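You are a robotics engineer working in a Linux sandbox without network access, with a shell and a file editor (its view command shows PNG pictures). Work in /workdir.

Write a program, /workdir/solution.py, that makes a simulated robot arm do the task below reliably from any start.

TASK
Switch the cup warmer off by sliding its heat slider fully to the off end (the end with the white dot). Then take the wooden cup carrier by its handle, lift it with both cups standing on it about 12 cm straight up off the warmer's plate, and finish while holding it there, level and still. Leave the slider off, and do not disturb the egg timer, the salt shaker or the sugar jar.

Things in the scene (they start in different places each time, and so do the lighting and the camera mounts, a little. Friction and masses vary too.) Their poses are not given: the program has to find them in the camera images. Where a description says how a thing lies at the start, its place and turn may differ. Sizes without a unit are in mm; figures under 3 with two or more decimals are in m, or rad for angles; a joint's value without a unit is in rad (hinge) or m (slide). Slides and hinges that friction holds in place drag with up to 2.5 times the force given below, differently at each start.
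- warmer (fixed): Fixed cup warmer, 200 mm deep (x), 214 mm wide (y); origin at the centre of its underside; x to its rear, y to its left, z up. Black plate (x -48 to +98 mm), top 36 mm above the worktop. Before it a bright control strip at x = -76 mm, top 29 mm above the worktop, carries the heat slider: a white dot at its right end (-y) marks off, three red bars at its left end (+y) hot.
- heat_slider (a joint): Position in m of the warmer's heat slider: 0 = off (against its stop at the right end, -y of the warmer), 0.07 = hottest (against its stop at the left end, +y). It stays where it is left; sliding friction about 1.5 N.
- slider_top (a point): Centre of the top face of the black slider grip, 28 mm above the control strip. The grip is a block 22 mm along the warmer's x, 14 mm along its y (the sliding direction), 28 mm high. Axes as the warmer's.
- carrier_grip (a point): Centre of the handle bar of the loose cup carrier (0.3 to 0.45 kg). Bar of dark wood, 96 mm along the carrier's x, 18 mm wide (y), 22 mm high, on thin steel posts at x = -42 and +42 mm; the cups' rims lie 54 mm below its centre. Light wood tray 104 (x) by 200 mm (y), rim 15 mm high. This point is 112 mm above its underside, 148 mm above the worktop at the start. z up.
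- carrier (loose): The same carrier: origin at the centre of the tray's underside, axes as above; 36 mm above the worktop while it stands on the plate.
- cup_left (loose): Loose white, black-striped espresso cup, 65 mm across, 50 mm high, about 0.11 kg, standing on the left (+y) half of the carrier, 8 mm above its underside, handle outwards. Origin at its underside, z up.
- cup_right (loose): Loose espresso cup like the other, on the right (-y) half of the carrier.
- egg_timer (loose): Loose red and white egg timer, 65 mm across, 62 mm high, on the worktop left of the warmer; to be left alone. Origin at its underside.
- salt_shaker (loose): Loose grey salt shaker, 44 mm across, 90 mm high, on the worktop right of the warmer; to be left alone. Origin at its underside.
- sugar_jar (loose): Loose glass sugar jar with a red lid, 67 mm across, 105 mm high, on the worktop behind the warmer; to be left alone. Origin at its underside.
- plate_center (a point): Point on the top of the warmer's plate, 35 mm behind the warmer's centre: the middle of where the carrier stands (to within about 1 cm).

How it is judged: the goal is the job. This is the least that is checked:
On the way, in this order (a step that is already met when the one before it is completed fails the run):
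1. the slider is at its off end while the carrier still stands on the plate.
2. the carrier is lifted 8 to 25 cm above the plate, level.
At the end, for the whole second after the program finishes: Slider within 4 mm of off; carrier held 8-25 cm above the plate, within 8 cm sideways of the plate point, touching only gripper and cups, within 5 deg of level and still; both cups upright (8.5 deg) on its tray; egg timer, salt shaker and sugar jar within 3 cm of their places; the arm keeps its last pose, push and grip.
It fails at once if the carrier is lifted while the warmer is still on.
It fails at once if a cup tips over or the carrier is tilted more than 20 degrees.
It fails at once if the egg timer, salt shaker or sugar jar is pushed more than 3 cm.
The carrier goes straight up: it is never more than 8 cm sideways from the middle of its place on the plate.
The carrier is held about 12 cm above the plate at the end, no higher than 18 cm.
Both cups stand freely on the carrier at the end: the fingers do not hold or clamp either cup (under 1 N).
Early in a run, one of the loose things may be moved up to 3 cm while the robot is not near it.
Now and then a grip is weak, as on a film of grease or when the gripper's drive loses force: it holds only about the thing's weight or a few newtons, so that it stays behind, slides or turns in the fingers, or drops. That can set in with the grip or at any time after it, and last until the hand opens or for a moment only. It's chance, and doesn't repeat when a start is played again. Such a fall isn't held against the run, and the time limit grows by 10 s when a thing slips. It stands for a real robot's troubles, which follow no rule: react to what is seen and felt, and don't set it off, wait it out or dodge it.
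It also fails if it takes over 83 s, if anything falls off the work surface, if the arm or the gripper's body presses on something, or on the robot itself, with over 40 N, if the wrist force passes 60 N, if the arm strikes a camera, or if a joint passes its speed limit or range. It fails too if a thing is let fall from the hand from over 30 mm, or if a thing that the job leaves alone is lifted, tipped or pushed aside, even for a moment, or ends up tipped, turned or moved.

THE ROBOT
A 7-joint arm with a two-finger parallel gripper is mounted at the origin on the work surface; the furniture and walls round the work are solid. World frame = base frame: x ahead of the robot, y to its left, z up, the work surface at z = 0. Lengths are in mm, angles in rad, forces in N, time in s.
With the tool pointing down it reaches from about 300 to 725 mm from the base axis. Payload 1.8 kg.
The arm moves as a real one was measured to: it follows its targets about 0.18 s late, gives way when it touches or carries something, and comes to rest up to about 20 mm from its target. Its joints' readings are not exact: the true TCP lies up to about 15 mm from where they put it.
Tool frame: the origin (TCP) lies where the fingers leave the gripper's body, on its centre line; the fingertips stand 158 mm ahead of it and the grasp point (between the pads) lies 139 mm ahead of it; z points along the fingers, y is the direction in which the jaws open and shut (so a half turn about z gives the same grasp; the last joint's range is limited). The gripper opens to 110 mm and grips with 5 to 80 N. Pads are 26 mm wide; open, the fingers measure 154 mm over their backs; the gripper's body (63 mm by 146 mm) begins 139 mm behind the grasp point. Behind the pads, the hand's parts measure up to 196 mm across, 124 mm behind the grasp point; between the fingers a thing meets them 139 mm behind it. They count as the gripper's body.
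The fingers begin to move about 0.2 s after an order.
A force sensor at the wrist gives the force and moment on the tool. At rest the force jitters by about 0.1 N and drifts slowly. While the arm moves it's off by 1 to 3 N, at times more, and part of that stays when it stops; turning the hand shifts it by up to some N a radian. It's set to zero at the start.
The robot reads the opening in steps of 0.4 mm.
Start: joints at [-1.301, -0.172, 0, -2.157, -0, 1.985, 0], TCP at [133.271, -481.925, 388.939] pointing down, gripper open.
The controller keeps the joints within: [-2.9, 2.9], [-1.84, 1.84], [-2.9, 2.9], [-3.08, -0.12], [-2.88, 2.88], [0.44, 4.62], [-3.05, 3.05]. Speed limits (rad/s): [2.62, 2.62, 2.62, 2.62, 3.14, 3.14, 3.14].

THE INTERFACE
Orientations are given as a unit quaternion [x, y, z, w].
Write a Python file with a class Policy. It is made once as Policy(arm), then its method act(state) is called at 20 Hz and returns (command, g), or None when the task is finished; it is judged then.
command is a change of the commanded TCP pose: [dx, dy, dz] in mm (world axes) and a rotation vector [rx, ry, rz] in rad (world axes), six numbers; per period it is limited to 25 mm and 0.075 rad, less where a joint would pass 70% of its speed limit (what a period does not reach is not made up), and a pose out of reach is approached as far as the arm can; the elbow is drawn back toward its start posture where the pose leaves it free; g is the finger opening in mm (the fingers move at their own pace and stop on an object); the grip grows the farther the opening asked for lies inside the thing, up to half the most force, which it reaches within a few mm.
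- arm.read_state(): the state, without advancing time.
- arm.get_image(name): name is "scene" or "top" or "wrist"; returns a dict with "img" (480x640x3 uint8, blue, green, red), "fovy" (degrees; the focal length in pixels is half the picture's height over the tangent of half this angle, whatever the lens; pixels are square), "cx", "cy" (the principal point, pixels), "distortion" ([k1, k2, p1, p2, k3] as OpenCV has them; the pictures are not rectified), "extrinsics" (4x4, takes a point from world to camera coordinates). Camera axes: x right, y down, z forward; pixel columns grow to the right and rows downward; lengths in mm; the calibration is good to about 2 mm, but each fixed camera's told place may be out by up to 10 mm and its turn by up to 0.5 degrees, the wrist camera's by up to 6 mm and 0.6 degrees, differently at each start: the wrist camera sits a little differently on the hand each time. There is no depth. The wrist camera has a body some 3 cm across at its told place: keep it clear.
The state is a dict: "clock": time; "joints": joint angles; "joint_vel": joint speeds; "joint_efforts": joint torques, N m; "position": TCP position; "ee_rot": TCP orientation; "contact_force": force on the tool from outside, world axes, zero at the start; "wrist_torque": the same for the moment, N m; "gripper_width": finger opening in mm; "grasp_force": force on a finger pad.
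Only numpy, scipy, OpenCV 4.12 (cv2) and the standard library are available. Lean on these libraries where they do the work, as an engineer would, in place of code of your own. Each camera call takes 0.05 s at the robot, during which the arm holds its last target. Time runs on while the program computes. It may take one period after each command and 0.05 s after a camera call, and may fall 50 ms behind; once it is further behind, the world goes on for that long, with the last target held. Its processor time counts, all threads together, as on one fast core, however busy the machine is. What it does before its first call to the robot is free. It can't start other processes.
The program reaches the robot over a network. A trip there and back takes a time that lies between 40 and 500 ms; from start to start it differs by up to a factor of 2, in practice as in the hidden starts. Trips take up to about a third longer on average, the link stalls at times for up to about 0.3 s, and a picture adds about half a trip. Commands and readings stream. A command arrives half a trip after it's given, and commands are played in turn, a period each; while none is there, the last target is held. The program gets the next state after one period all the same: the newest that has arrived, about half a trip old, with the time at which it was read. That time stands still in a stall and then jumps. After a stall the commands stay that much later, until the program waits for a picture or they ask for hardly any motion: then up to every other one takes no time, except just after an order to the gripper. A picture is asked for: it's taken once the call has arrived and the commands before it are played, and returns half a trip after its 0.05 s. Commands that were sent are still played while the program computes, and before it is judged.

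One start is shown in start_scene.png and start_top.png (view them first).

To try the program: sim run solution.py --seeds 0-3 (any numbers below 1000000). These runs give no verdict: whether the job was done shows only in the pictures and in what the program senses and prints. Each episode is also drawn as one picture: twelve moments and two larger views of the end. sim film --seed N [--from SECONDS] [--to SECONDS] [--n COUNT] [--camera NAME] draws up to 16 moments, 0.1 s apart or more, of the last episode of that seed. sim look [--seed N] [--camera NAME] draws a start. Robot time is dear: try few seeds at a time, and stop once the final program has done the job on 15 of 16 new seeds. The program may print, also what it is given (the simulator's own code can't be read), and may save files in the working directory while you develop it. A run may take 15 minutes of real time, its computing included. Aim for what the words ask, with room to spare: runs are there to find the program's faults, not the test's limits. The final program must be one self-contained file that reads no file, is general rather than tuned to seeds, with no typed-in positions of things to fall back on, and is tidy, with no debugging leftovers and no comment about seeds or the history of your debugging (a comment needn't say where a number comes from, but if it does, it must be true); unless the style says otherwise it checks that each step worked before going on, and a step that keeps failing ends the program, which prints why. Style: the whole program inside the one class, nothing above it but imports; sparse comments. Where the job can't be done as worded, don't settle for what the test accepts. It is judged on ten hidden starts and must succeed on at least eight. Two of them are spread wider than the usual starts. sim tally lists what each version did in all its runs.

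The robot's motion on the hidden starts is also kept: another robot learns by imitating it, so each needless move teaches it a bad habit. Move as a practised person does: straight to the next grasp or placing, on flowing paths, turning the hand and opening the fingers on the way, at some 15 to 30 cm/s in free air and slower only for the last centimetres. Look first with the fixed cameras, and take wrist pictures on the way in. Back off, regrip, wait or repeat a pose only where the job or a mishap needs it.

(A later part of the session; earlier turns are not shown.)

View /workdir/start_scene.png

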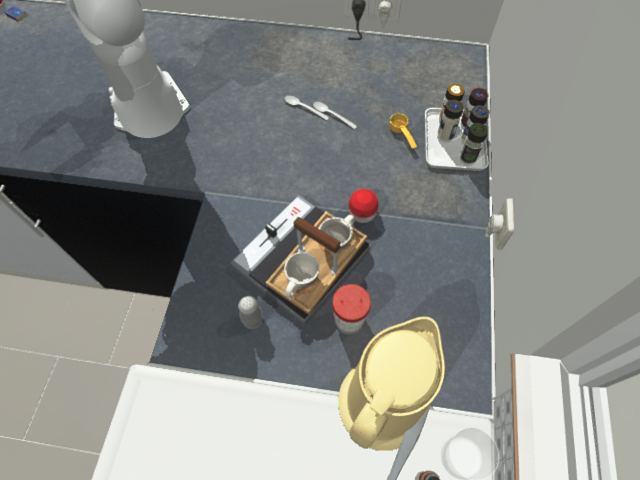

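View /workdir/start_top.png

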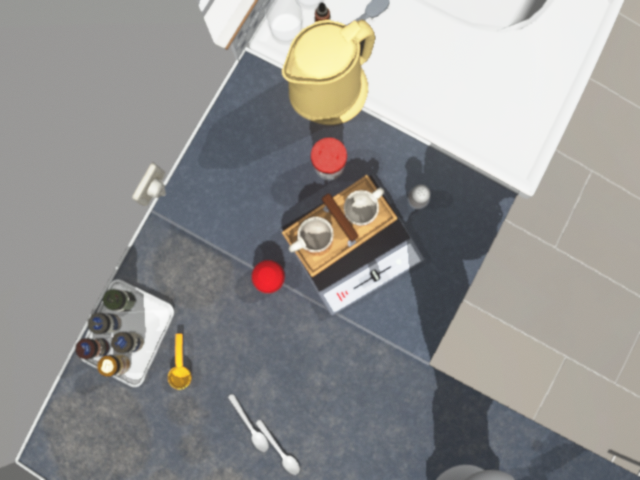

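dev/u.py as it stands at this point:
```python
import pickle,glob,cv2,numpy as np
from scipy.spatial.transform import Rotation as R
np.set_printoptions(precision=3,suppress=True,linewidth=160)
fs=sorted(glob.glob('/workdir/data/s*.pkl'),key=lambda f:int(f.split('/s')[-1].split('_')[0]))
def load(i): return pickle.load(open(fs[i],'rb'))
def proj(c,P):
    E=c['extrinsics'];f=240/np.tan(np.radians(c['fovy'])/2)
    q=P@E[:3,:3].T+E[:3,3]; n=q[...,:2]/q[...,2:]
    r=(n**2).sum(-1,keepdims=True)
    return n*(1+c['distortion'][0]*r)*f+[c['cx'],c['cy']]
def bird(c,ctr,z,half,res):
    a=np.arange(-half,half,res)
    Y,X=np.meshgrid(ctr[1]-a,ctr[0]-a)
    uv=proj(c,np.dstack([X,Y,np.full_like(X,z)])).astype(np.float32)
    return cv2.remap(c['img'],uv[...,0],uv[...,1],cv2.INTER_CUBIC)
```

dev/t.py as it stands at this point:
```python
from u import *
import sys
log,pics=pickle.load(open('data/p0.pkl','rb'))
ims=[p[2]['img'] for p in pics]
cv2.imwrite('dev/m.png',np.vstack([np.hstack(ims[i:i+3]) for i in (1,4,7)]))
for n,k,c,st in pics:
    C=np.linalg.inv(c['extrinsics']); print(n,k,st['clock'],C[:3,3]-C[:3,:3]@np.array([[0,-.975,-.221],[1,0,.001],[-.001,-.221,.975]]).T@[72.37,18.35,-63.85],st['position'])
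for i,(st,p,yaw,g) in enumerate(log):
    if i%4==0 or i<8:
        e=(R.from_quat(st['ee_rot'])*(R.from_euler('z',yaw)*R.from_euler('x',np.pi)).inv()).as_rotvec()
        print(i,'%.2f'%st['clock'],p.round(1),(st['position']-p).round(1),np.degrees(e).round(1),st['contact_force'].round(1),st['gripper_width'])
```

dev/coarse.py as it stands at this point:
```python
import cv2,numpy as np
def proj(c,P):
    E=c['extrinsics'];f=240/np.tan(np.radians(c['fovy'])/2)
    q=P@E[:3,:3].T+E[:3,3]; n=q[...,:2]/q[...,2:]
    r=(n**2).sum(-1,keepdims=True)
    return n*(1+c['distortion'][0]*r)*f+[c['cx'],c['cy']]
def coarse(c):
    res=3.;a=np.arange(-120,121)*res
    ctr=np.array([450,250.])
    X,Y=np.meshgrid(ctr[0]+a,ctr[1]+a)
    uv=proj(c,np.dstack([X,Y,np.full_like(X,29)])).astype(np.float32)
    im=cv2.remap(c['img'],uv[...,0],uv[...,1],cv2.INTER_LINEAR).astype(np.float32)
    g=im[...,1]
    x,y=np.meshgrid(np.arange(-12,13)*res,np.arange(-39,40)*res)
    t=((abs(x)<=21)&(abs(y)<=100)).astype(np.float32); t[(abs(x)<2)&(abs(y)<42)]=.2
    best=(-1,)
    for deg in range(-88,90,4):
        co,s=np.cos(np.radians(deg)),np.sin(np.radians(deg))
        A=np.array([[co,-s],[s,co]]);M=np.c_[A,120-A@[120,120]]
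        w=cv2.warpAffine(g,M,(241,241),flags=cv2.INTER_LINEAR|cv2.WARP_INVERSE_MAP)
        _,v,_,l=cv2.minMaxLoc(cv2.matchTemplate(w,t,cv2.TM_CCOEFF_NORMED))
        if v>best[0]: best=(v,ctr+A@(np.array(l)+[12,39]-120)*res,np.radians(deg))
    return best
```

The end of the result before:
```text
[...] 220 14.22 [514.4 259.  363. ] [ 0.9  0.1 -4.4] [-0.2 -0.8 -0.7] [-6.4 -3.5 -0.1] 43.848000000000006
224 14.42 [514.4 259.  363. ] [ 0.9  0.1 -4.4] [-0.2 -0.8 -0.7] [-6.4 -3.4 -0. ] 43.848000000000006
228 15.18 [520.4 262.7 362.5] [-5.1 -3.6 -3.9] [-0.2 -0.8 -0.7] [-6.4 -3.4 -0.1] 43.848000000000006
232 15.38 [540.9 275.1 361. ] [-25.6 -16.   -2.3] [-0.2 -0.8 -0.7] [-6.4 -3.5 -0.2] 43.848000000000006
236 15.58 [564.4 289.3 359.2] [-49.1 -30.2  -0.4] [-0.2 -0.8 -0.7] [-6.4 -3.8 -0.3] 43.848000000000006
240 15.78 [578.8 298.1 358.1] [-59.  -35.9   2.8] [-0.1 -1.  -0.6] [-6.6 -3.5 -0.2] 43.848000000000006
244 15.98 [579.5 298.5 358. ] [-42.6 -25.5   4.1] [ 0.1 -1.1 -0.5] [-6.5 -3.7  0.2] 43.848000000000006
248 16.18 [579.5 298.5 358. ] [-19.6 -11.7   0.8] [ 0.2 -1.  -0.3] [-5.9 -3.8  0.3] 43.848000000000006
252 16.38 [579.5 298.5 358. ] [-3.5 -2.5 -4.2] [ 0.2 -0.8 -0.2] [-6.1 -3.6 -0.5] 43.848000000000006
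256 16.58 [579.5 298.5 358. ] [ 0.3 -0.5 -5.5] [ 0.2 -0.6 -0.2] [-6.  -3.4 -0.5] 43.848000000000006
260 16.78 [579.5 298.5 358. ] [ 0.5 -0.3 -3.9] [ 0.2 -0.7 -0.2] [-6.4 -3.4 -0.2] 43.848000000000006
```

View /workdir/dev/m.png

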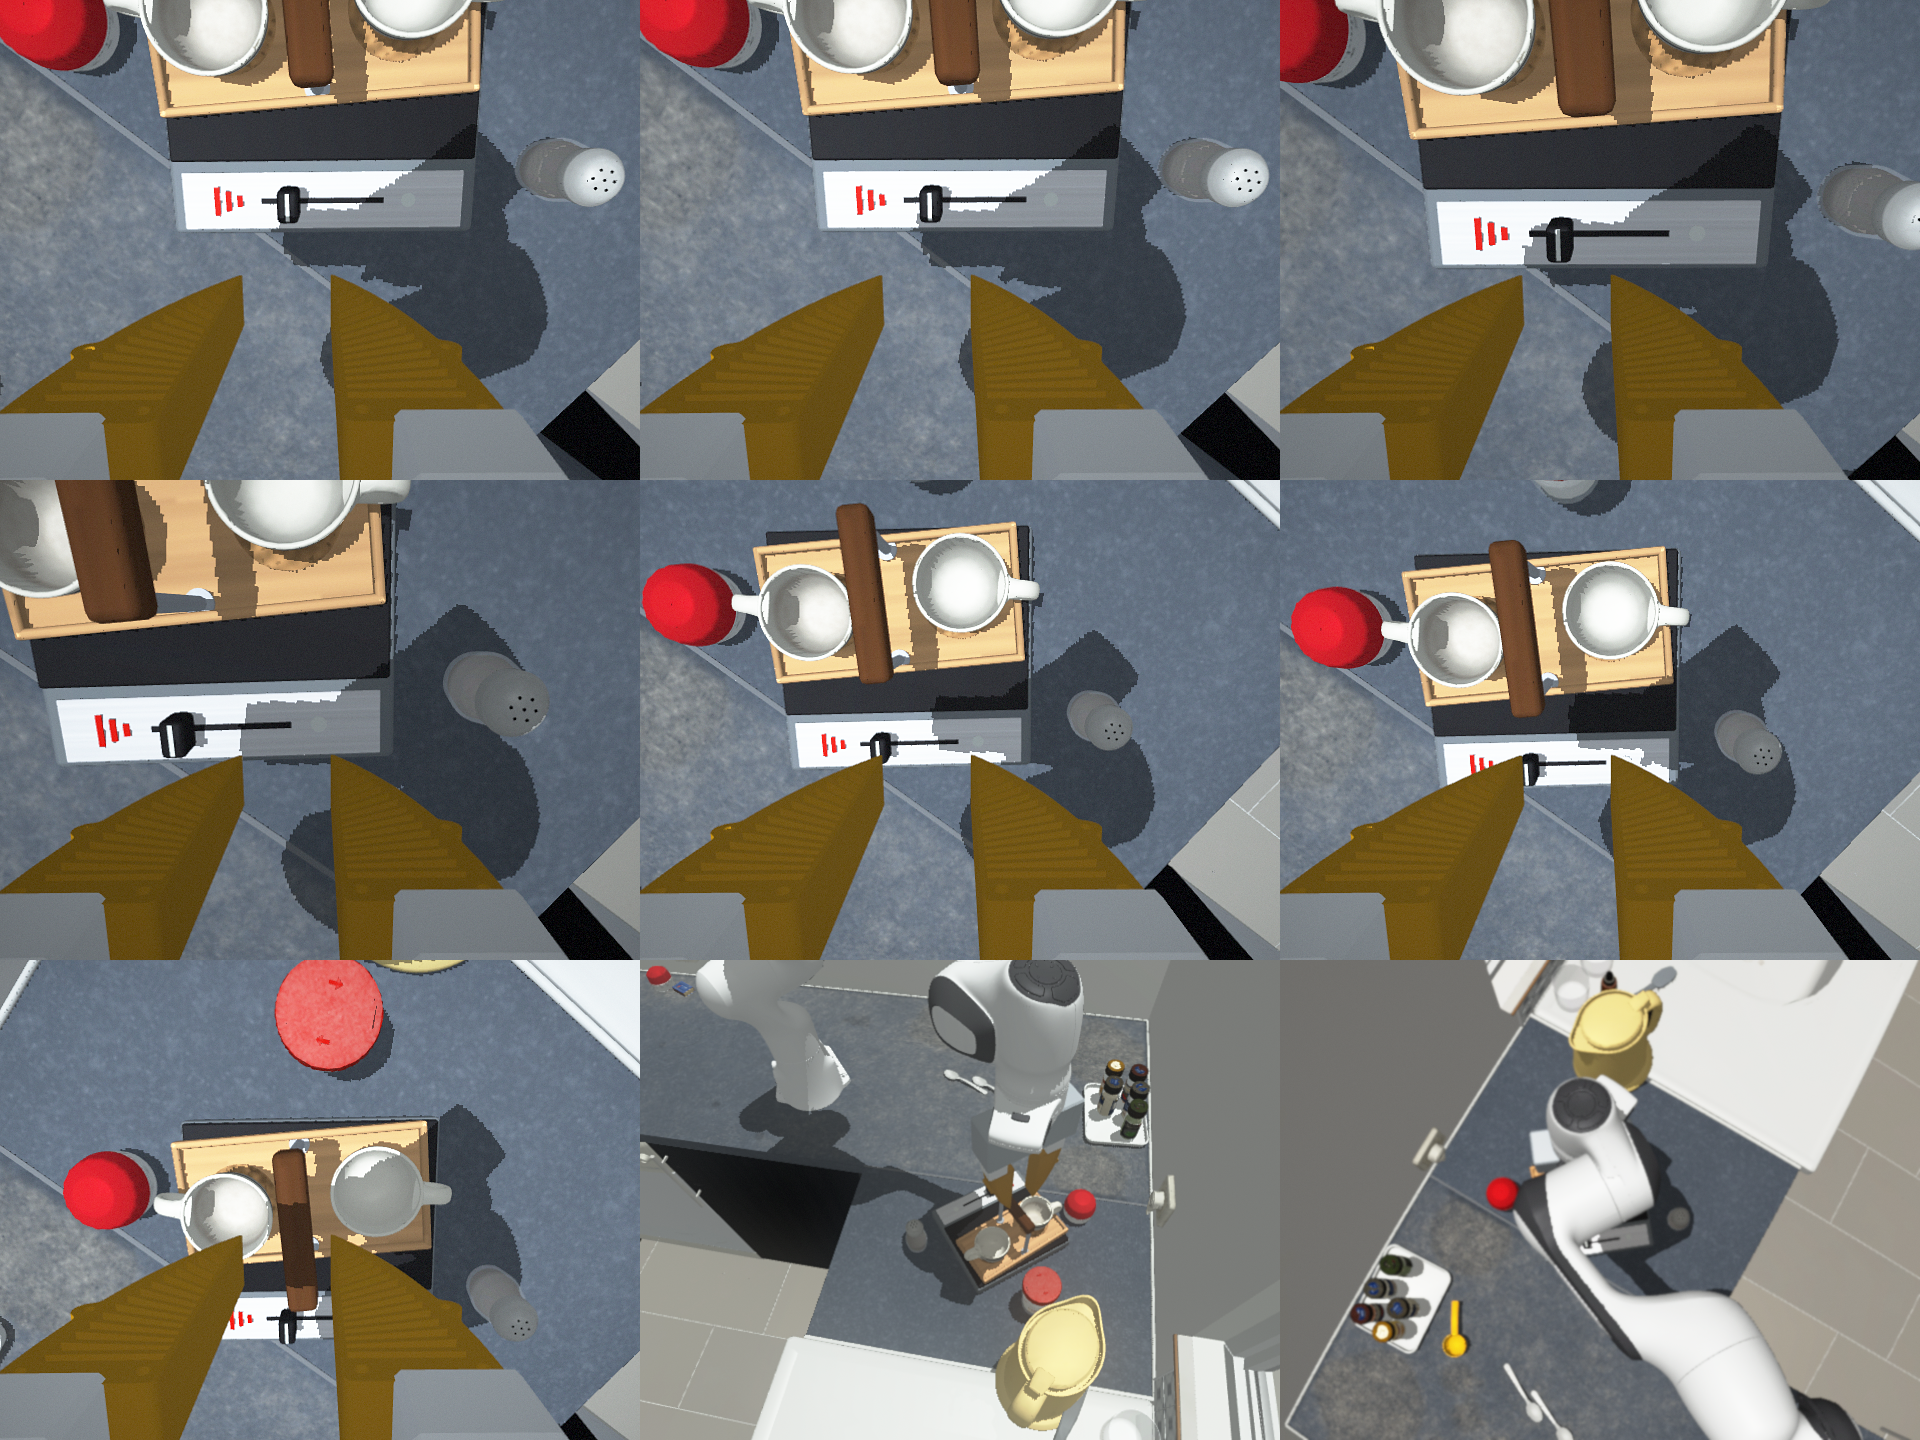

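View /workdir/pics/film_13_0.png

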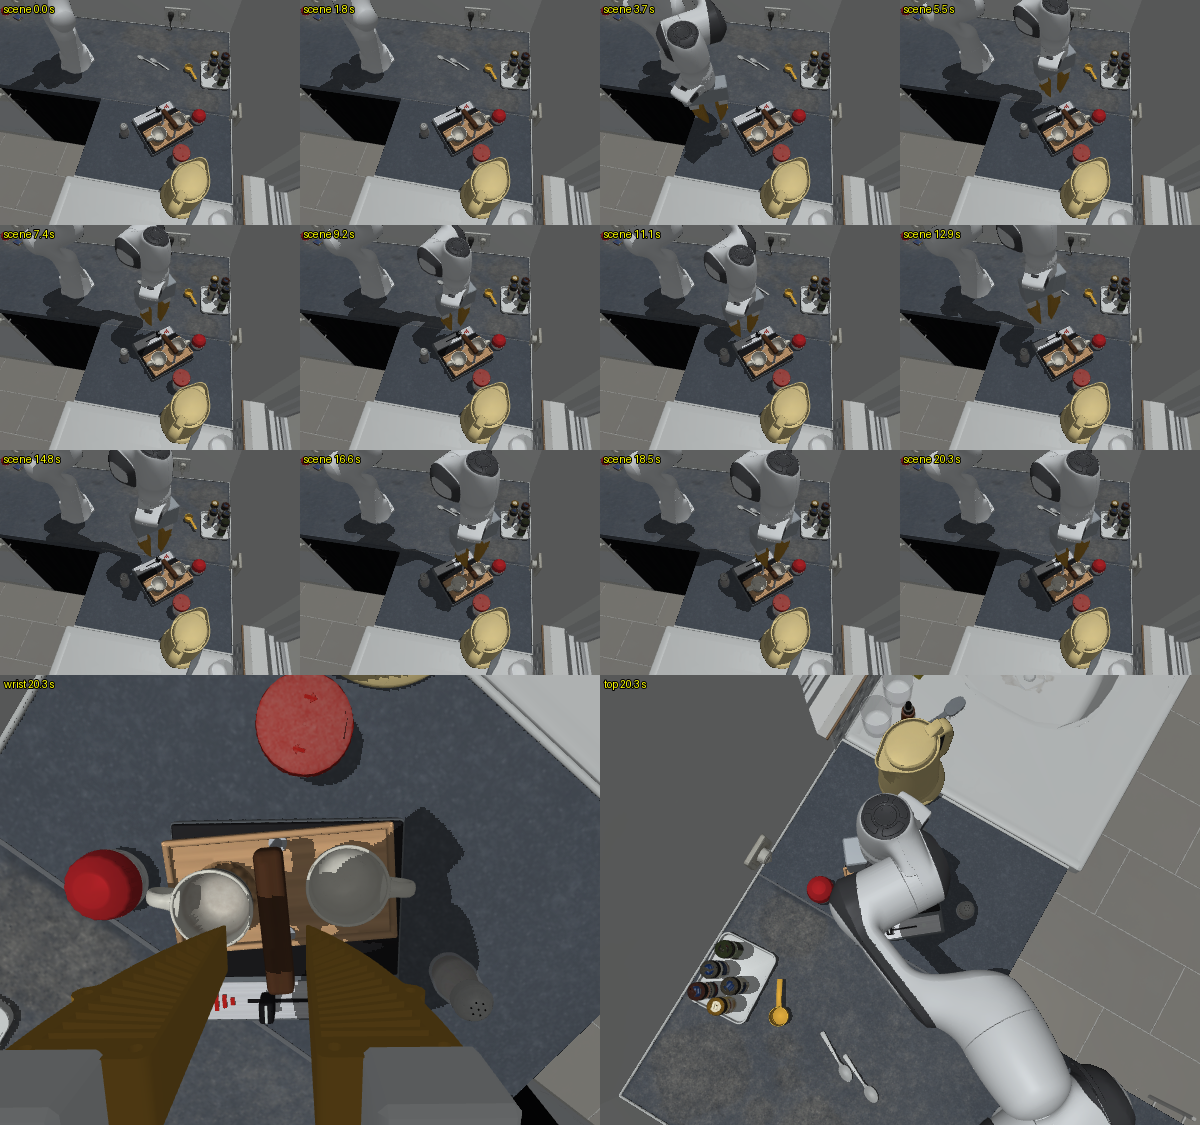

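```bash
cd /workdir; cat > dev/t.py <<'E'
from u import *
log,pics=pickle.load(open('data/p0.pkl','rb'))
def tips(c):
    im=c['img'].astype(np.float32); b,g,r=cv2.split(cv2.GaussianBlur(im,(3,3),0))
    m=((b<.42*r)&(g>.55*r)&(g<.88*r)&(r>40)).astype(np.uint8)
    m=cv2.morphologyEx(m,cv2.MORPH_OPEN,np.ones((2,2)))
    n,l,st,_=cv2.connectedComponentsWithStats(m)
    ks=sorted(np.argsort(-st[1:,4]*(st[1:,1]>240))[:2]+1,key=lambda k:st[k,0])
    out=[]
    for k,f in zip(ks,(np.max,np.min)):
        v=st[k,1]; out.append((np.mean([f(np.nonzero(l[y]==k)[0]) for y in range(v+4,v+10)]),v))
    return np.array(out)
def nominal(d):
    s=d['state'];A=R.from_quat(s['ee_rot']).as_matrix();w=s['gripper_width']/2
    return proj(d['wrist'],np.array([[13,-w,158],[13,w,158]])@A.T+s['position'])
D=[]
for i in range(12):
    d=load(i);D.append((tips(d['wrist'])-nominal(d)).ravel());print(D[-1])
print(np.mean(D,0),np.std(D,0))
c=pics[3][2];print(tips(c)-nominal({'wrist':c,'state':pics[3][3]}))
yaw=.14;A=R.from_euler('z',yaw).as_matrix()
res=.15
Y,X=np.meshgrid(np.arange(130,-130,-res),np.arange(50,-50,-res))
uv=proj(c,np.dstack([X,Y,0*X+29])@A.T+[469,283,0]).astype(np.float32)
cv2.imwrite('dev/m.png',cv2.remap(c['img'],uv[...,0],uv[...,1],cv2.INTER_CUBIC))
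E
python3 dev/t.py
```

View /workdir/dev/m.png

```text
[-0.83  13.382  1.058 11.467]
[-10.83   10.382  -8.933   9.466]
[-4.658  6.388 -0.93   5.475]
[ 1.685 12.413  0.588 12.499]
[-0.836  1.376 -1.936 -0.538]
[ 1.181 -5.596  1.582 -4.51 ]
[-1.829  8.383  3.396  8.468]
[-5.832  8.377 -3.429  5.464]
[-5.826  7.409 -3.919  7.495]
[-13.828   8.395   5.079   4.479]
[ -8.323   9.381 -10.928   7.469]
[ 5.172 12.4    2.085 11.485]
[-3.73   7.724 -1.357  6.56 ] [5.293 5.055 4.605 4.805]
[[-0.578 12.629]
 [ 1.611 11.65 ]]
```

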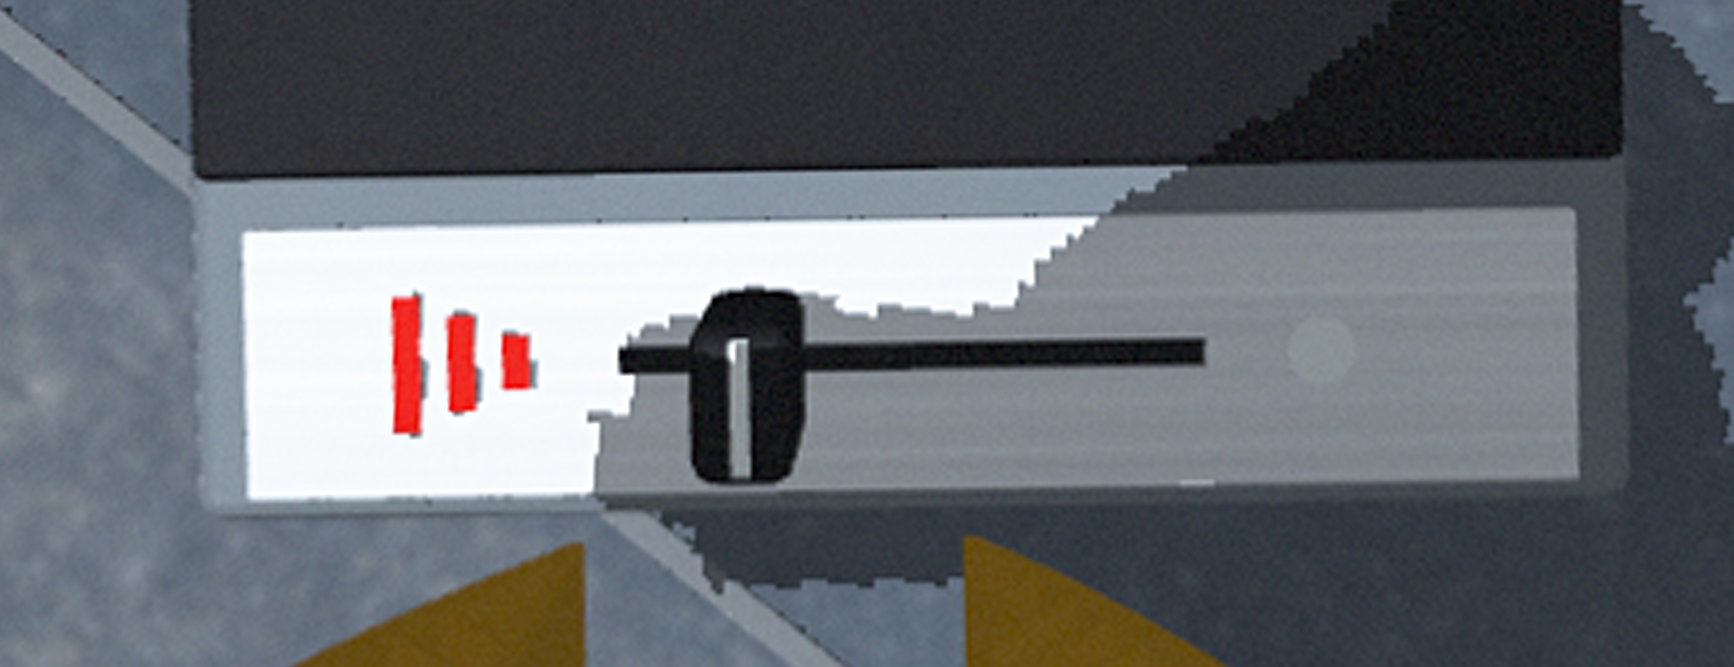

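```bash
cd /workdir; cat > dev/t.py <<'E'
from u import *
rows=[]
for i in (0,1,3,5,9,11):
    d=load(i);s=d['state'];A=R.from_quat(s['ee_rot']).as_matrix();w=s['gripper_width']/2
    uv=proj(d['wrist'],np.array([[x,y,z] for y in(-w,w) for x,z in((13,158),(-13,158),(-13,120))])@A.T+s['position'])
    im=cv2.resize(d['wrist']['img'],None,fx=4,fy=4,interpolation=cv2.INTER_NEAREST)
    for p in uv: cv2.circle(im,tuple(((p+.5)*4).astype(int)),3,(0,255,0),-1)
    rows.append(np.hstack([im[1000:1500,520:820],im[1000:1500,1480:1780]]))
print(uv)
cv2.imwrite('dev/m.png',np.vstack([np.hstack(rows[:3]),np.hstack(rows[3:])]))
E
python3 dev/t.py
```

View /workdir/dev/m.png

```text
[[174.828 264.6  ]
 [178.434 313.972]
 [151.281 346.218]
 [396.915 264.515]
 [395.136 313.82 ]
 [408.687 345.964]]
```

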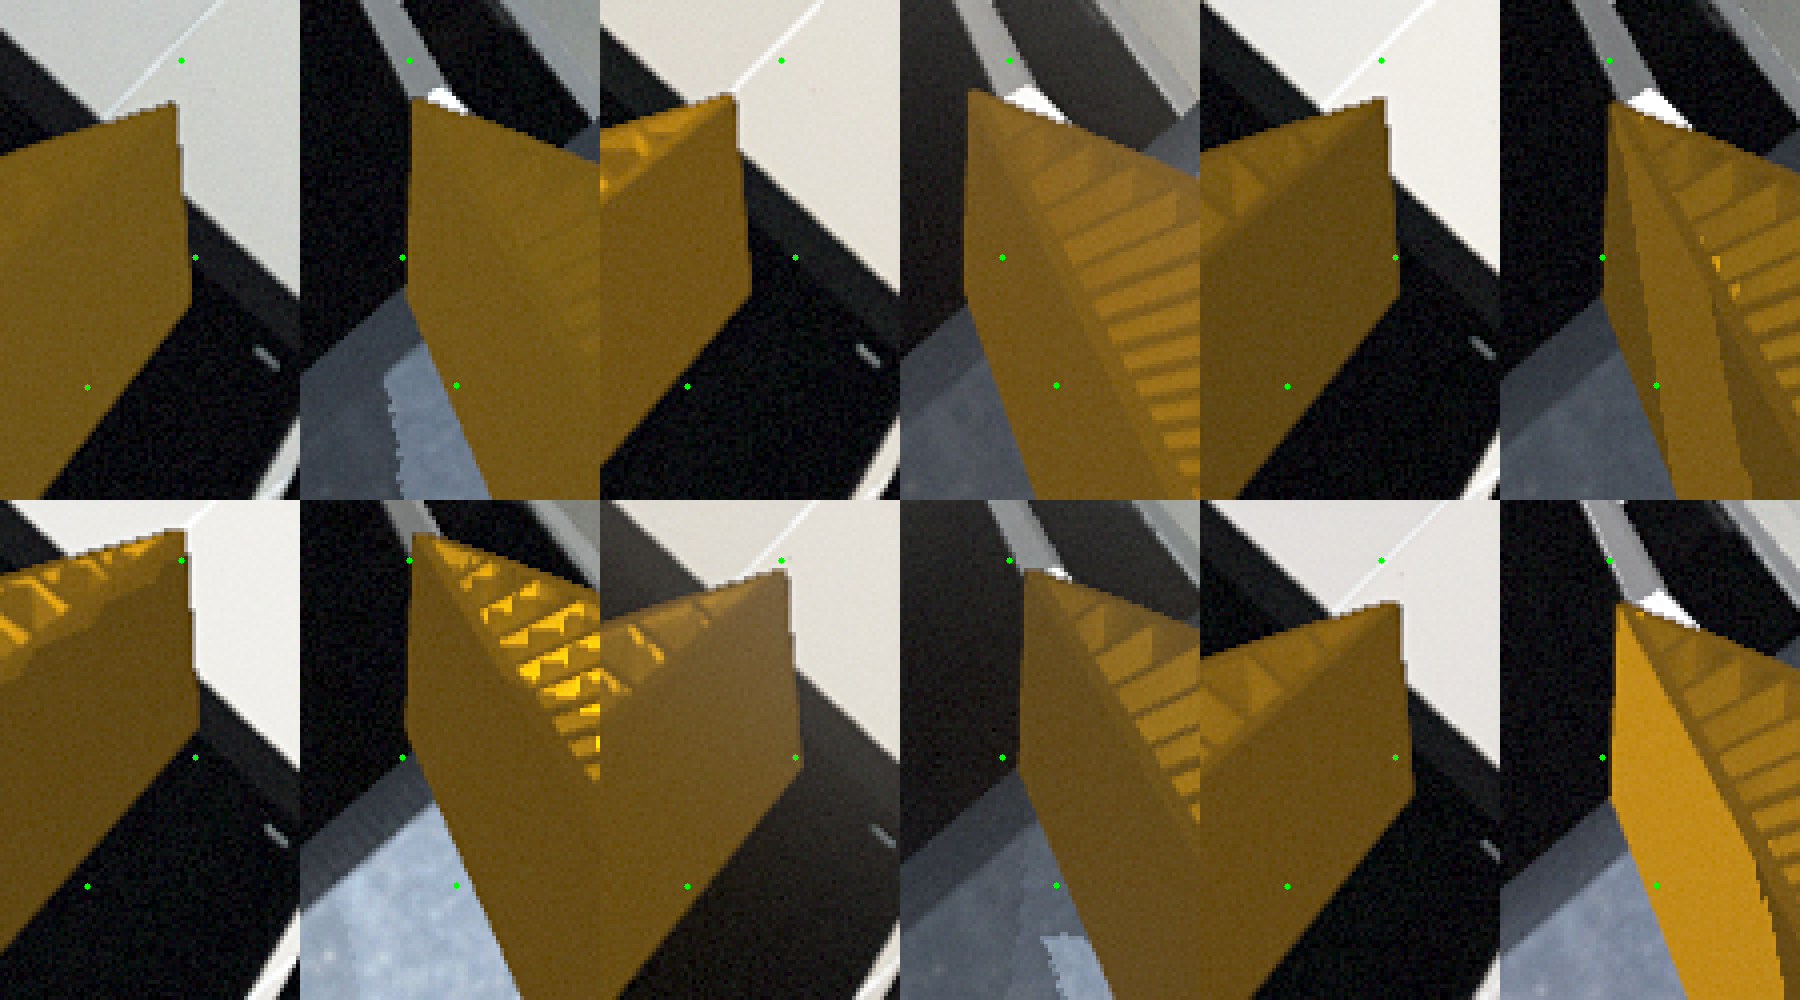

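```bash
cd /workdir; cat > solution.py <<'E'
from collections import deque

import cv2
import numpy as np
from scipy.interpolate import BPoly
from scipy.optimize import least_squares, minimize
from scipy.spatial.transform import Rotation


class Policy:
    """Slides the warmer's heat slider to off, then lifts the cup carrier and holds it.

    A pose is (x, y, z, yaw). The hand points down and is steered by its fingertips.
    The warmer's pose is that of the middle of its control strip's top face.
    """

    PERIOD = 0.05
    TIP = np.array([0.0, 0.0, 158.0])
    OPENING = 44.0
    STRIP_HEIGHT = 29.0
    SLIDER_OFF = -35.0
    HANDLE_ABOVE_STRIP = 119.0
    GRIP_DEPTH = 23.0
    LIFT = 120.0
    SLIDER_VIEW = (-28.0, 15.0, 110.0)
    HANDLE_VIEW = (20.0, -25.0, 170.0)
    TRIES = 4

    class Failure(Exception):
        pass

    def __init__(self, arm):
        cv2.setNumThreads(1)
        self.arm = arm
        self.state = None
        self.mount_fix = np.eye(4)
        self.opening = self.OPENING
        self.bias = np.zeros(6)
        self.trail = deque(maxlen=18)
        self.target = self.sent = self.last_clock = None
        self.steps = self.job()

    def act(self, state):
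        self.state = state
        try:
            return next(self.steps, None)
        except self.Failure as why:
            print(f"Giving up: {why}")
            return None

    # The job

    def job(self):
        warmer = self.find_warmer()
        self.calibrate_wrist_camera()
        yield from self.approach(warmer)
        warmer, view = yield from self.switch_off(warmer)
        yield from self.take_carrier(warmer, view)
        print("Done: the slider is off and the carrier is held above the plate.")

    def approach(self, warmer):
        self.sent = (self.state["position"], self.hand_rotation())
        axis = self.hand_rotation().apply([1, 0, 0])
        self.target = np.append(self.tip(), np.arctan2(axis[1], axis[0]))
        start, goal = self.target[:3], self.place(warmer, self.SLIDER_VIEW)
        swing = np.arctan2(goal[1], goal[0]) - np.arctan2(start[1], start[0])
        round_base = Rotation.from_euler("z", swing / 3).apply(start)
        lead_in = self.place(warmer, np.add(self.SLIDER_VIEW, (-15, 180 * -np.sign(swing), 60)))
        yield from self.move([round_base, lead_in, goal], warmer[3], speed=290, accel=600)

    def switch_off(self, warmer):
        warmer, slider, view = self.inspect_warmer(warmer)
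        for _ in range(self.TRIES):
            yield from self.push_slider(warmer, slider)
            warmer, slider, view = self.inspect_warmer(warmer)
            if slider < self.SLIDER_OFF + 2.5:
                return warmer, view
            print(f"The slider is still {slider - self.SLIDER_OFF:.0f} mm from off.")
        raise self.Failure("the slider does not reach its off end")

    def push_slider(self, warmer, slider):
        """Straddles the grip and drags it to its stop with the flat of the left finger."""
        def finger_at(y, height=13.0):
            return self.place(warmer, (-1.0, y + 7 - self.OPENING / 2, height))

        toward_hot = self.place(warmer, (0, 1, 0)) - warmer[:3]
        rest = self.force()

        def blocked():
            return (self.force() - rest)[2] > 10

        def at_stop():
            return blocked() or (self.force() - rest) @ toward_hot > 8

        yield from self.descend(finger_at(slider + 12), warmer[3], until=blocked)
        if not blocked():
            yield from self.move([finger_at(self.SLIDER_OFF - 25)], speed=80, accel=300,
                                 creep=(22, 20), until=at_stop, trim=False)
            yield from self.wait(0.8, until=at_stop, trim=False)
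        ease_off = self.target[:3] + toward_hot * ((self.tip() - self.target[:3]) @ toward_hot + 4)
        above = np.append(ease_off[:2], warmer[2] + 150)
        yield from self.move([ease_off, ease_off, above, self.place(warmer, self.HANDLE_VIEW)],
                             speed=220, accel=600, trim=False)

    def take_carrier(self, warmer, view):
        handle = self.find_handle(view, warmer)
        for _ in range(self.TRIES):
            grip = handle[:3] - (0, 0, self.GRIP_DEPTH)
            self.opening = self.OPENING
            yield from self.descend(grip, handle[3])
            yield from self.wait(2.5, until=lambda: self.arrived(2.5, 4.0))
            unloaded = self.force()[2]
            trouble = yield from self.grip_and_lift(unloaded)
            if trouble is None:
                return
            print(f"Grip failed: {trouble}.")
            if self.bar_in_hand():
                yield from self.set_down(grip, unloaded)
            in_reach = self.bar_in_hand()
            self.opening = self.OPENING
            yield from self.wait(1.5, until=lambda: self.state["gripper_width"] > 35, trim=False)
            if in_reach:
                handle[:2] = self.tip()[:2]
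                continue
            goal = self.place(warmer, self.HANDLE_VIEW)
            above = np.append(self.target[:2], max(goal[2], self.target[2]))
            yield from self.move([above, goal], warmer[3], speed=200, accel=500)
            warmer, slider, view = self.inspect_warmer(warmer)
            if slider >= self.SLIDER_OFF + 2.5:
                warmer, view = yield from self.switch_off(warmer)
            handle = self.find_handle(view, warmer)
        raise self.Failure("the carrier cannot be held")

    def grip_and_lift(self, unloaded):
        """Returns what went wrong, or None once the carrier hangs level and still."""
        self.opening = 0.0
        yield from self.wait(0.4, trim=False)
        before = self.look("wrist")
        yield from self.wait(0.6, until=self.grip_firm, trim=False)
        if not self.grip_firm():
            return "no firm hold on the handle"
        base = self.tip()[2]

        def trouble():
            if not self.grip_firm():
                return "the hold on the handle was lost"
            if self.tip()[2] > base + 25 and unloaded - self.force()[2] < 2:
                return "the carrier's weight is not on the hand"
            return None

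        yield from self.move([self.target[:3] + (0, 0, self.LIFT)], speed=150, accel=300,
                             until=trouble)
        yield from self.wait(0.3, until=trouble, trim=False)
        if trouble():
            return trouble()
        after = self.look("wrist")
        slide, tilt = self.carrier_shift(before, after)
        if slide > 5 or tilt > 3.5:
            return f"the carrier slid {slide:.0f} mm and leans {tilt:.0f} degrees"
        yield from self.wait(1.5, until=lambda: trouble() or self.still(), trim=False)
        if abs(self.tip()[2] - base - self.LIFT) > 25:
            return trouble() or "the arm did not reach the holding height"
        return trouble()

    def set_down(self, grip, unloaded):
        def landed():
            near = self.tip()[2] < grip[2] + 45
            return not self.bar_in_hand() or (near and self.force()[2] > unloaded + 1)

        goal = np.append(self.target[:2], grip[2] - 2)
        yield from self.move([goal], speed=150, accel=500, creep=(30, 35), until=landed, trim=False)
        yield from self.wait(0.9, until=landed, trim=False)

    # Sensing

    def hand_rotation(self):
        return Rotation.from_quat(self.state["ee_rot"])

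    def tip(self):
        return self.state["position"] + self.hand_rotation().apply(self.TIP)

    def force(self):
        return np.array(self.state["contact_force"])

    def still(self):
        return np.abs(self.state["joint_vel"]).max() < 0.015

    def arrived(self, sideways, vertical):
        error = self.tip() - self.target[:3]
        return np.hypot(*error[:2]) < sideways and abs(error[2]) < vertical

    def bar_in_hand(self):
        return 13 < self.state["gripper_width"] < 25

    def grip_firm(self):
        return self.bar_in_hand() and self.state["grasp_force"] > 15

    # Motion

    @staticmethod
    def place(pose, point):
        return pose[:3] + Rotation.from_euler("z", pose[3]).apply(point)

    @staticmethod
    def pointing_down(yaw):
        return Rotation.from_euler("xz", [np.pi, yaw])

    def step(self, pose, trim):
        self.target = np.array(pose)
        self.trail.append(self.target)
        if trim and self.state["clock"] != self.last_clock:
            self.trim_bias()
        self.last_clock = self.state["clock"]
        rotation = Rotation.from_rotvec(self.bias[3:]) * self.pointing_down(pose[3])
        position = pose[:3] + self.bias[:3] + self.TIP
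        turn = (rotation * self.sent[1].inv()).as_rotvec()
        command = np.concatenate([position - self.sent[0], turn])
        self.sent = (position, rotation)
        return command, self.opening

    def trim_bias(self):
        """Integrates the distance from the recent path, so that mere lag is not corrected."""
        trail = np.array(self.trail)
        at = np.linspace(0, len(trail) - 1, 200)
        path = np.column_stack([np.interp(at, np.arange(len(trail)), c) for c in trail.T])
        nearest = path[np.argmin(np.linalg.norm(path[:, :3] - self.tip(), axis=1))]
        offset = nearest[:3] + self.TIP - self.state["position"]
        turn = (self.pointing_down(nearest[3]) * self.hand_rotation().inv()).as_rotvec()
        self.bias[:3] = np.clip(self.bias[:3] + 0.06 * np.clip(offset, -6, 6), -25, 25)
        self.bias[3:] = np.clip(self.bias[3:] + 0.06 * np.clip(turn, -0.02, 0.02), -0.06, 0.06)

    def move(self, controls, yaw=None, speed=200, accel=400, creep=None, until=None, trim=True):
        """Follows a Bezier curve from the present target; creep is (last mm, their speed)."""
        start = self.target.copy()
        turn = 0.0 if yaw is None else (yaw - start[3] + np.pi) % (2 * np.pi) - np.pi
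        path = BPoly(np.array([start[:3], *controls])[:, None], [0, 1])(np.linspace(0, 1, 400))
        pieces = np.linalg.norm(np.diff(path, axis=0), axis=1) + 1e-6
        length = pieces.sum()
        done = np.cumsum(pieces) - pieces / 2
        pace = np.minimum(speed, np.sqrt(2 * accel * np.minimum(done, length - done)))
        if creep:
            before_creep = np.maximum(length - done - creep[0], 0)
            pace = np.minimum(pace, np.sqrt(creep[1] ** 2 + 2 * accel * before_creep))
        times = np.append(0, np.cumsum(pieces / pace))
        count = int(np.ceil(max(times[-1], abs(turn) / 0.6) / self.PERIOD))
        for share in np.arange(1, count + 1) / count:
            if until and until():
                return
            point = [np.interp(share * times[-1], times, c) for c in path.T]
            turned = np.sin(min(share / 0.85, 1) * np.pi / 2) ** 2
            yield self.step(np.append(point, start[3] + turn * turned), trim)

    def descend(self, goal, yaw, until=None):
        above = np.append(goal[:2], self.target[2])
        yield from self.move([above, above, goal], yaw, speed=180, accel=400, creep=(12, 50),
                             until=until)

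    def wait(self, seconds, until=None, trim=True):
        for _ in range(round(seconds / self.PERIOD)):
            if until and until():
                return
            yield self.step(self.target, trim)

    # Vision

    def look(self, name):
        """Takes a picture and returns it undistorted, with its 3x4 projection matrix."""
        shot = self.arm.get_image(name)
        self.state = self.arm.read_state()
        self.trail.extend([self.target] * 8 if self.trail else [])
        focal = shot["img"].shape[0] / 2 / np.tan(np.radians(shot["fovy"]) / 2)
        lens = np.array([[focal, 0, shot["cx"]], [0, focal, shot["cy"]], [0, 0, 1]])
        image = cv2.undistort(shot["img"], lens, np.asarray(shot["distortion"], float))
        extrinsics = (self.mount_fix if name == "wrist" else np.eye(4)) @ shot["extrinsics"]
        return {"image": image.astype(np.float32), "lens": lens, "extrinsics": extrinsics,
                "matrix": lens @ extrinsics[:3]}

    @staticmethod
    def project(matrix, points):
        pixels = np.asarray(points) @ matrix[:, :3].T + matrix[:, 3]
        return pixels[:, :2] / pixels[:, 2:]

    @staticmethod
    def rectify(layer, view, pose, half, cell):
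        """Resamples a picture on the level plane through pose; columns along x, rows along y."""
        cos, sin = cell * np.cos(pose[3]), cell * np.sin(pose[3])
        plane = np.array([[cos, -sin, pose[0]], [sin, cos, pose[1]], [0, 0, pose[2]], [0, 0, 1]])
        nx, ny = (round(h / cell) for h in half)
        warp = view["matrix"] @ plane @ np.array([[1, 0, -nx], [0, 1, -ny], [0, 0, 1]])
        return cv2.warpPerspective(layer, warp, (2 * nx + 1, 2 * ny + 1),
                                   flags=cv2.INTER_LINEAR | cv2.WARP_INVERSE_MAP,
                                   borderMode=cv2.BORDER_REPLICATE)

    @staticmethod
    def draw(boxes, half, cell):
        """Paints boxes (x, y, x size, y size, value) on the grid that rectify uses."""
        x, y = (np.arange(-round(h / cell), round(h / cell) + 1) * cell for h in half)
        canvas = np.zeros((len(y), len(x)))
        for cx, cy, size_x, size_y, value in boxes:
            cover = np.outer(np.clip((size_y / 2 - abs(y - cy)) / cell + 0.5, 0, 1),
                             np.clip((size_x / 2 - abs(x - cx)) / cell + 0.5, 0, 1))
            canvas += cover * (value - canvas)
        return canvas.astype(np.float32)

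    @staticmethod
    def edges(patch):
        """Band-pass filter; on log brightness it is blind to the level of the light."""
        detail = cv2.GaussianBlur(patch, (0, 0), 0.8) - cv2.GaussianBlur(patch, (0, 0), 3)
        return np.tanh(detail / 0.25)

    def search(self, layer, view, boxes, half, cell, guess, reach, turns, rises=(0,)):
        """Returns the pose near guess at which the drawn boxes match best, and the score."""
        pattern = self.edges(self.draw(boxes, half, cell))
        best, best_score = guess, -1.0
        for turn in np.radians(turns):
            for rise in rises:
                pose = guess + (0, 0, rise, turn)
                patch = self.edges(self.rectify(layer, view, pose, np.add(half, reach), cell))
                scores = cv2.matchTemplate(patch, pattern, cv2.TM_CCORR)
                _, score, _, peak = cv2.minMaxLoc(scores)
                if score > best_score:
                    shift = (np.array(peak) - (np.array(scores.shape[::-1]) - 1) / 2) * cell
                    best, best_score = np.append(self.place(pose, (*shift, 0)), pose[3]), score
        return best

    def refine(self, layer, view, boxes, half, cell, guess, spans):
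        """Fits the pose below a cell's size; a span of zero keeps that coordinate."""
        pattern = self.edges(self.draw(boxes, half, cell))
        steps = np.diag(spans)[np.flatnonzero(spans)]

        def cost(change):
            patch = self.edges(self.rectify(layer, view, guess + change @ steps, half, cell))
            return -cv2.matchTemplate(patch, pattern, cv2.TM_CCOEFF_NORMED)[0, 0]

        count = len(steps)
        simplex = np.vstack([np.zeros(count), np.eye(count)])
        fit = minimize(cost, simplex[0], method="Nelder-Mead",
                       options={"initial_simplex": simplex, "xatol": 0.08, "fatol": 1e-3})
        return guess + fit.x @ steps, -fit.fun

    def strip_model(self, view):
        layer = np.log(view["image"][..., 1] + 15)
        boxes = [(2, 0, 52, 214, 0.3), (0, 0, 40, 200, 0.9), (36, 0, 16, 214, -0.6),
                 (0, 0, 4, 88, -0.6), (0, 60, 8, 4, -0.6), (0, 68, 14, 4, -0.6),
                 (0, 76, 20, 4, -0.6)]
        return layer, view, boxes, (36, 114)

    def find_warmer(self):
        for name in ("top", "scene", "top"):
            view = self.look(name)
            camera = np.linalg.inv(view["extrinsics"])
            eye, axis = camera[:3, 3], camera[:3, 2]
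            middle = np.append(eye + axis * (self.STRIP_HEIGHT - eye[2]) / axis[2], 0)
            model = self.strip_model(view)
            pose = self.search(*model, 4.0, middle, (340, 260), range(0, 180, 5))
            redness = view["image"][..., 2] - view["image"][..., 1]
            left, right = (self.rectify(redness, view, np.append(self.place(pose, (0, y, 0)), pose[3]),
                                        (8, 14), 2.0).mean() for y in (68, -68))
            if right > left:
                pose[3] -= np.pi
            pose, score = self.refine(*model, 2.0, pose, (3, 3, 0, 0.03))
            if score > 0.5 and abs(left - right) > 5:
                return pose
        raise self.Failure("the warmer's control strip is not in sight")

    def inspect_warmer(self, guess):
        """Returns the warmer's pose, the slider's y on the strip and the wrist view used."""
        for _ in range(3):
            view = self.look("wrist")
            model = self.strip_model(view)
            pose = self.search(*model, 2.0, guess, (44, 44), (-3, 0, 3), range(-21, 22, 7))
            pose, score = self.refine(*model, 1.0, pose, (1, 1, 3, 0.015))
            slider = self.find_slider(view, pose)
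            if score > 0.35 and slider is not None:
                return pose, slider, view
        raise self.Failure("the wrist camera cannot make out the slider")

    def find_slider(self, view, warmer):
        """Looks for the white line along the black grip's top face."""
        cell, flank = 0.25, 15
        layer = np.log(view["image"].max(axis=2) + 15)
        top = self.rectify(layer, view, warmer + (0, 0, 28, 0), (8, 45), cell)
        top = cv2.GaussianBlur(top, (0, 0), 2.5)
        ridge = top[flank:-flank] - np.maximum(top[:-2 * flank], top[2 * flank:])
        profile = np.percentile(ridge, 60, axis=1)
        peak = int(np.argmax(profile))
        if profile[peak] < 0.3:
            return None
        rows = np.arange(max(peak - 8, 0), min(peak + 9, len(profile)))
        weights = np.maximum(profile[rows] - profile[peak] / 2, 0)
        return (np.average(rows, weights=weights) - (len(profile) - 1) / 2) * cell

    def find_handle(self, view, warmer):
        guess = np.append(self.place(warmer, (111, 0, self.HANDLE_ABOVE_STRIP)), warmer[3])
        for _ in range(3):
            hsv = cv2.cvtColor(cv2.GaussianBlur(view["image"], (0, 0), 1), cv2.COLOR_BGR2HSV)
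            hue, saturation, _ = cv2.split(hsv)
            dark_wood = (np.clip((hue - 6) / 5, 0, 1) * np.clip((31 - hue) / 5, 0, 1)
                         * np.clip((saturation - 0.2) / 0.15, 0, 1))
            model = (dark_wood, view, [(0, 0, 97, 20, 1.0)], (60, 22))
            pose = self.search(*model, 2.0, guess, (60, 60), range(-40, 41, 4))
            pose, score = self.refine(*model, 1.0, pose, (1, 1, 0, 0.03))
            if score > 0.5:
                return pose
            view = self.look("wrist")
        raise self.Failure("the carrier's handle is not in sight")

    def calibrate_wrist_camera(self):
        """Corrects the camera's told mount by where the two fingertips appear."""
        view = self.look("wrist")
        hand = np.eye(4)
        hand[:3, :3], hand[:3, 3] = self.hand_rotation().as_matrix(), self.state["position"]
        mount = view["extrinsics"] @ hand
        orange = np.clip(view["image"][..., 2] - view["image"][..., 0], 15, 55)
        half, zoom, size, reach = self.state["gripper_width"] / 2, 3, 36, 26
        tips, seen = [], []
        for side in (-1, 1):
            outline = [(x, side * (half + out), z) for x, out, z in
                       [(13, 0, 158), (-13, 0, 158), (-13, 0, 90), (13, 25, 90), (13, 1, 158)]]
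            tips.append((0, side * half, 158))
            pixels = self.project(view["lens"] @ mount[:3], [tips[-1], *outline])
            shape = np.zeros((2 * size * zoom,) * 2, np.uint8)
            corners = (pixels[1:] - pixels[0] + size) * zoom - 0.5
            cv2.fillPoly(shape, [np.round(corners * 16).astype(np.int32)], 255, cv2.LINE_AA, 4)
            window = cv2.getRectSubPix(orange, (2 * (size + reach),) * 2, tuple(pixels[0]))
            scores = cv2.matchTemplate(cv2.resize(window, None, fx=zoom, fy=zoom),
                                       shape.astype(np.float32), cv2.TM_CCOEFF_NORMED)
            _, score, _, peak = cv2.minMaxLoc(scores)
            if score < 0.7:
                raise self.Failure("the wrist camera does not see the fingertips")
            seen.append(pixels[0] + np.array(peak) / zoom - reach)

        def correction(change):
            fix = np.eye(4)
            fix[:3, :3], fix[:3, 3] = Rotation.from_euler("z", change[3]).as_matrix(), change[:3]
            return fix

        def residual(change):
            error = self.project(view["lens"] @ (correction(change) @ mount)[:3], tips) - seen
            return np.append(error.ravel() / 0.4, change / (4, 4, 4, 0.006))

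        self.mount_fix = correction(least_squares(residual, np.zeros(4)).x)

    def carrier_shift(self, before, after):
        """How far the carrier slid down (mm) and now leans (degrees), from two wrist views."""
        gray = [cv2.cvtColor(v["image"], cv2.COLOR_BGR2GRAY).astype(np.uint8) for v in (before, after)]
        rims = self.target - (0, 0, self.LIFT + 54 - self.GRIP_DEPTH, 0)
        outline = self.place(rims, [(x, y, -43) for x, y in [(48, 96), (48, -96), (-5, -96), (-5, 96)]])
        mask = np.zeros_like(gray[0])
        cv2.fillPoly(mask, [self.project(before["matrix"], outline).astype(np.int32)], 255)
        old = cv2.goodFeaturesToTrack(gray[0], 120, 0.02, 6, mask=mask)
        if old is None:
            return np.inf, np.inf
        new, found, _ = cv2.calcOpticalFlowPyrLK(*gray, old, None, winSize=(15, 15), maxLevel=2)
        found = found.ravel() > 0
        if found.sum() < 8:
            return np.inf, np.inf
        motion, _ = cv2.estimateAffinePartial2D(old[found], new[found], ransacReprojThreshold=1.5)
        if motion is None:
            return np.inf, np.inf
        eye = np.linalg.inv(before["extrinsics"])[:3, 3]
        depth = eye[2] - rims[2] + 20
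        slide = depth * (1 / np.hypot(*motion[:, 0]) - 1)
        nadir = self.project(before["matrix"], [eye - (0, 0, depth)])[0]
        drift = (motion @ np.append(nadir, 1) - nadir) * depth / before["lens"][0, 0]
        in_hand = np.array([drift[1], -drift[0], 0]) / 74
        hand_turn = Rotation.from_matrix(before["extrinsics"][:3, :3] @ after["extrinsics"][:3, :3].T)
        lean = in_hand + hand_turn.as_rotvec()
        return slide, np.degrees(np.hypot(*lean[:2]))
E
cat > dev/t.py <<'E'
from u import *
import sys,time; sys.path.insert(0,'.')
from solution import Policy
class Arm:
    def get_image(s,n): return s.d[n]
    def read_state(s): return s.d['state']
class P(Policy):
    def refine(s,*a):
        r=super().refine(*a); print('   refine',r[0]-a[5],r[1]); return r
a=Arm()
from coarse import coarse
for i in range(12):
    a.d=load(i);p=P(a);t=time.time();w=p.find_warmer();t1=time.time();p.calibrate_wrist_camera()
    print(i,w,coarse(a.d['top'])[1:],p.mount_fix[:3,3],p.mount_fix[1,0].round(4),round(t1-t,2))
a.d=load(0);p=P(a);w=p.find_warmer();p.calibrate_wrist_camera()
log,pics=pickle.load(open('data/p0.pkl','rb'))
for n,k,c,st in pics[1:8]:
    a.d={'wrist':c,'state':st};t=time.time()
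    try:
        r=p.inspect_warmer(w);print(k,r[0],r[1],time.time()-t);t=time.time()
        print('  handle',p.find_handle(r[2],r[0]),time.time()-t)
    except p.Failure as e: print(e)
E
python3 dev/t.py
```

```text
   refine [-2.481 -2.5    0.    -0.025] 0.808838427066803
0 [468.271 281.022  29.      0.15 ] (array([469.591, 283.048]), np.float64(0.13962634015954636)) [-0.054  3.939 -2.083] -0.0102 0.14
   refine [0.597 0.072 0.    0.012] 0.8439465165138245
1 [353.35  248.804  29.      0.623] (array([353.393, 250.267]), np.float64(0.6283185307179586)) [-5.305  3.051 -1.391] -0.0038 0.1
   refine [-2.242 -2.516  0.     0.006] 0.8049911260604858
2 [380.106 212.055  29.      0.442] (array([379.964, 215.534]), np.float64(0.4188790204786391)) [-1.458  0.56  -3.759] -0.0089 0.11
   refine [-1.872  1.156  0.     0.02 ] 0.799162745475769
3 [449.059 211.795  29.      0.195] (array([448.681, 212.915]), np.float64(0.20943951023931956)) [0.253 4.63  1.028] 0.0038 0.11
   refine [-2.214 -0.744  0.     0.007] 0.8161696195602417
4 [480.879 255.84   29.      0.182] (array([482.279, 256.861]), np.float64(0.20943951023931956)) [-1.322 -1.909  2.776] -0.0116 0.11
   refine [-2.759  0.059  0.     0.024] 0.8106248378753662
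5 [465.345 164.846  29.      0.286] (array([464.502, 166.773]), np.float64(0.2792526803190927)) [ 0.363 -4.875 -0.34 ] -0.0038 0.11
   refine [ 0.231  0.555  0.    -0.007] 0.8357213139533997
6 [429.214 132.111  29.      0.342] (array([428.504, 133.63 ]), np.float64(0.3490658503988659)) [ 0.38   1.604 -5.428] -0.0101 0.11
   refine [-1.459 -0.299  0.     0.004] 0.8697330951690674
7 [396.385 293.318  29.      0.266] (array([396.799, 294.042]), np.float64(0.2792526803190927)) [-2.571  1.354 -2.414] -0.0089 0.13
   refine [ 0.141 -0.507  0.     0.016] 0.7818887233734131
8 [410.427 136.963  29.      0.54 ] (array([409.286, 139.658]), np.float64(0.5585053606381855)) [-2.668  2.254 -1.383] 0.0026 0.11
   refine [-1.542 -3.2    0.     0.008] 0.7558509111404419
9 [416.53  276.497  29.      0.532] (array([417.567, 279.259]), np.float64(0.5585053606381855)) [ 1.435 -0.017 -2.738] -0.0051 0.13
   refine [-2.321 -2.131  0.    -0.042] 0.822631299495697
10 [477.015 197.257  29.      0.22 ] (array([476.523, 197.364]), np.float64(0.20943951023931956)) [-5.276  3.118  2.426] -0.0039 0.13
   refine [-2.849  1.303  0.    -0.007] 0.8155584335327148
11 [454.488 139.095  29.      0.168] (array([456.118, 141.798]), np.float64(0.13962634015954636)) [1.304 4.839 2.785] -0.0 0.13
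   refine [-2.481 -2.5    0.    -0.025] 0.808838427066803
   refine [-0.037 -0.439  2.998 -0.004] 0.807661771774292
80 [471.107 274.949  24.998   0.146] 23.703568437520943 0.1729731559753418
   refine [-1.191  0.488  0.     0.003] 0.7663095593452454
  handle [585.09  296.414 143.998   0.149] 0.07856154441833496
   refine [ 0.01  -0.318  3.603 -0.004] 0.8080636262893677
100 [471.154 275.07   25.603   0.146] 23.759589849558594 0.16466712951660156
   refine [-0.416  0.414  0.     0.002] 0.7662380337715149
  handle [585.922 296.41  144.603   0.148] 0.07496190071105957
   refine [-1.169  0.376 -3.026 -0.003] 0.7791566252708435
134 [469.975 275.764  25.974   0.147] 23.70033785586756 0.18934941291809082
   refine [-0.915 -1.032  0.     0.016] 0.7713855504989624
  handle [583.924 297.778 144.974   0.163] 0.0788121223449707
   refine [ 0.282  0.283  1.862 -0.004] 0.7545740604400635
178 [469.15  277.35   23.862   0.146] 23.623520178986425 0.19340896606445312
   refine [ 1.63   0.396  0.    -0.021] 0.573375940322876
  handle [640.541 302.316 142.862  -0.015] 0.06163358688354492
   refine [-0.474 -0.402  0.097 -0.007] 0.7323128581047058
206 [470.67  274.986  22.097   0.143] 23.698925727745902 0.2583351135253906
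   refine [ 1.303 -0.533  0.     0.005] 0.8317960500717163
  handle [586.016 299.352 141.097   0.218] 0.06279301643371582
   refine [-1.248 -0.495 -0.808 -0.008] 0.611741840839386
226 [469.896 274.893  21.192   0.142] 23.40374463156519 0.27025866508483887
   refine [ 0.74  -0.722  0.     0.003] 0.827414870262146
  handle [584.699 298.977 140.192   0.215] 0.05387306213378906
   refine [ 0.871 -0.293  1.964 -0.013] 0.4101152718067169
262 [466.082 274.199  16.964   0.137] 23.445254527822215 0.22173690795898438
   refine [-3.669  0.01   0.     0.002] 0.8310401439666748
  handle [575.053 296.076 135.964   0.209] 0.09448623657226562
```

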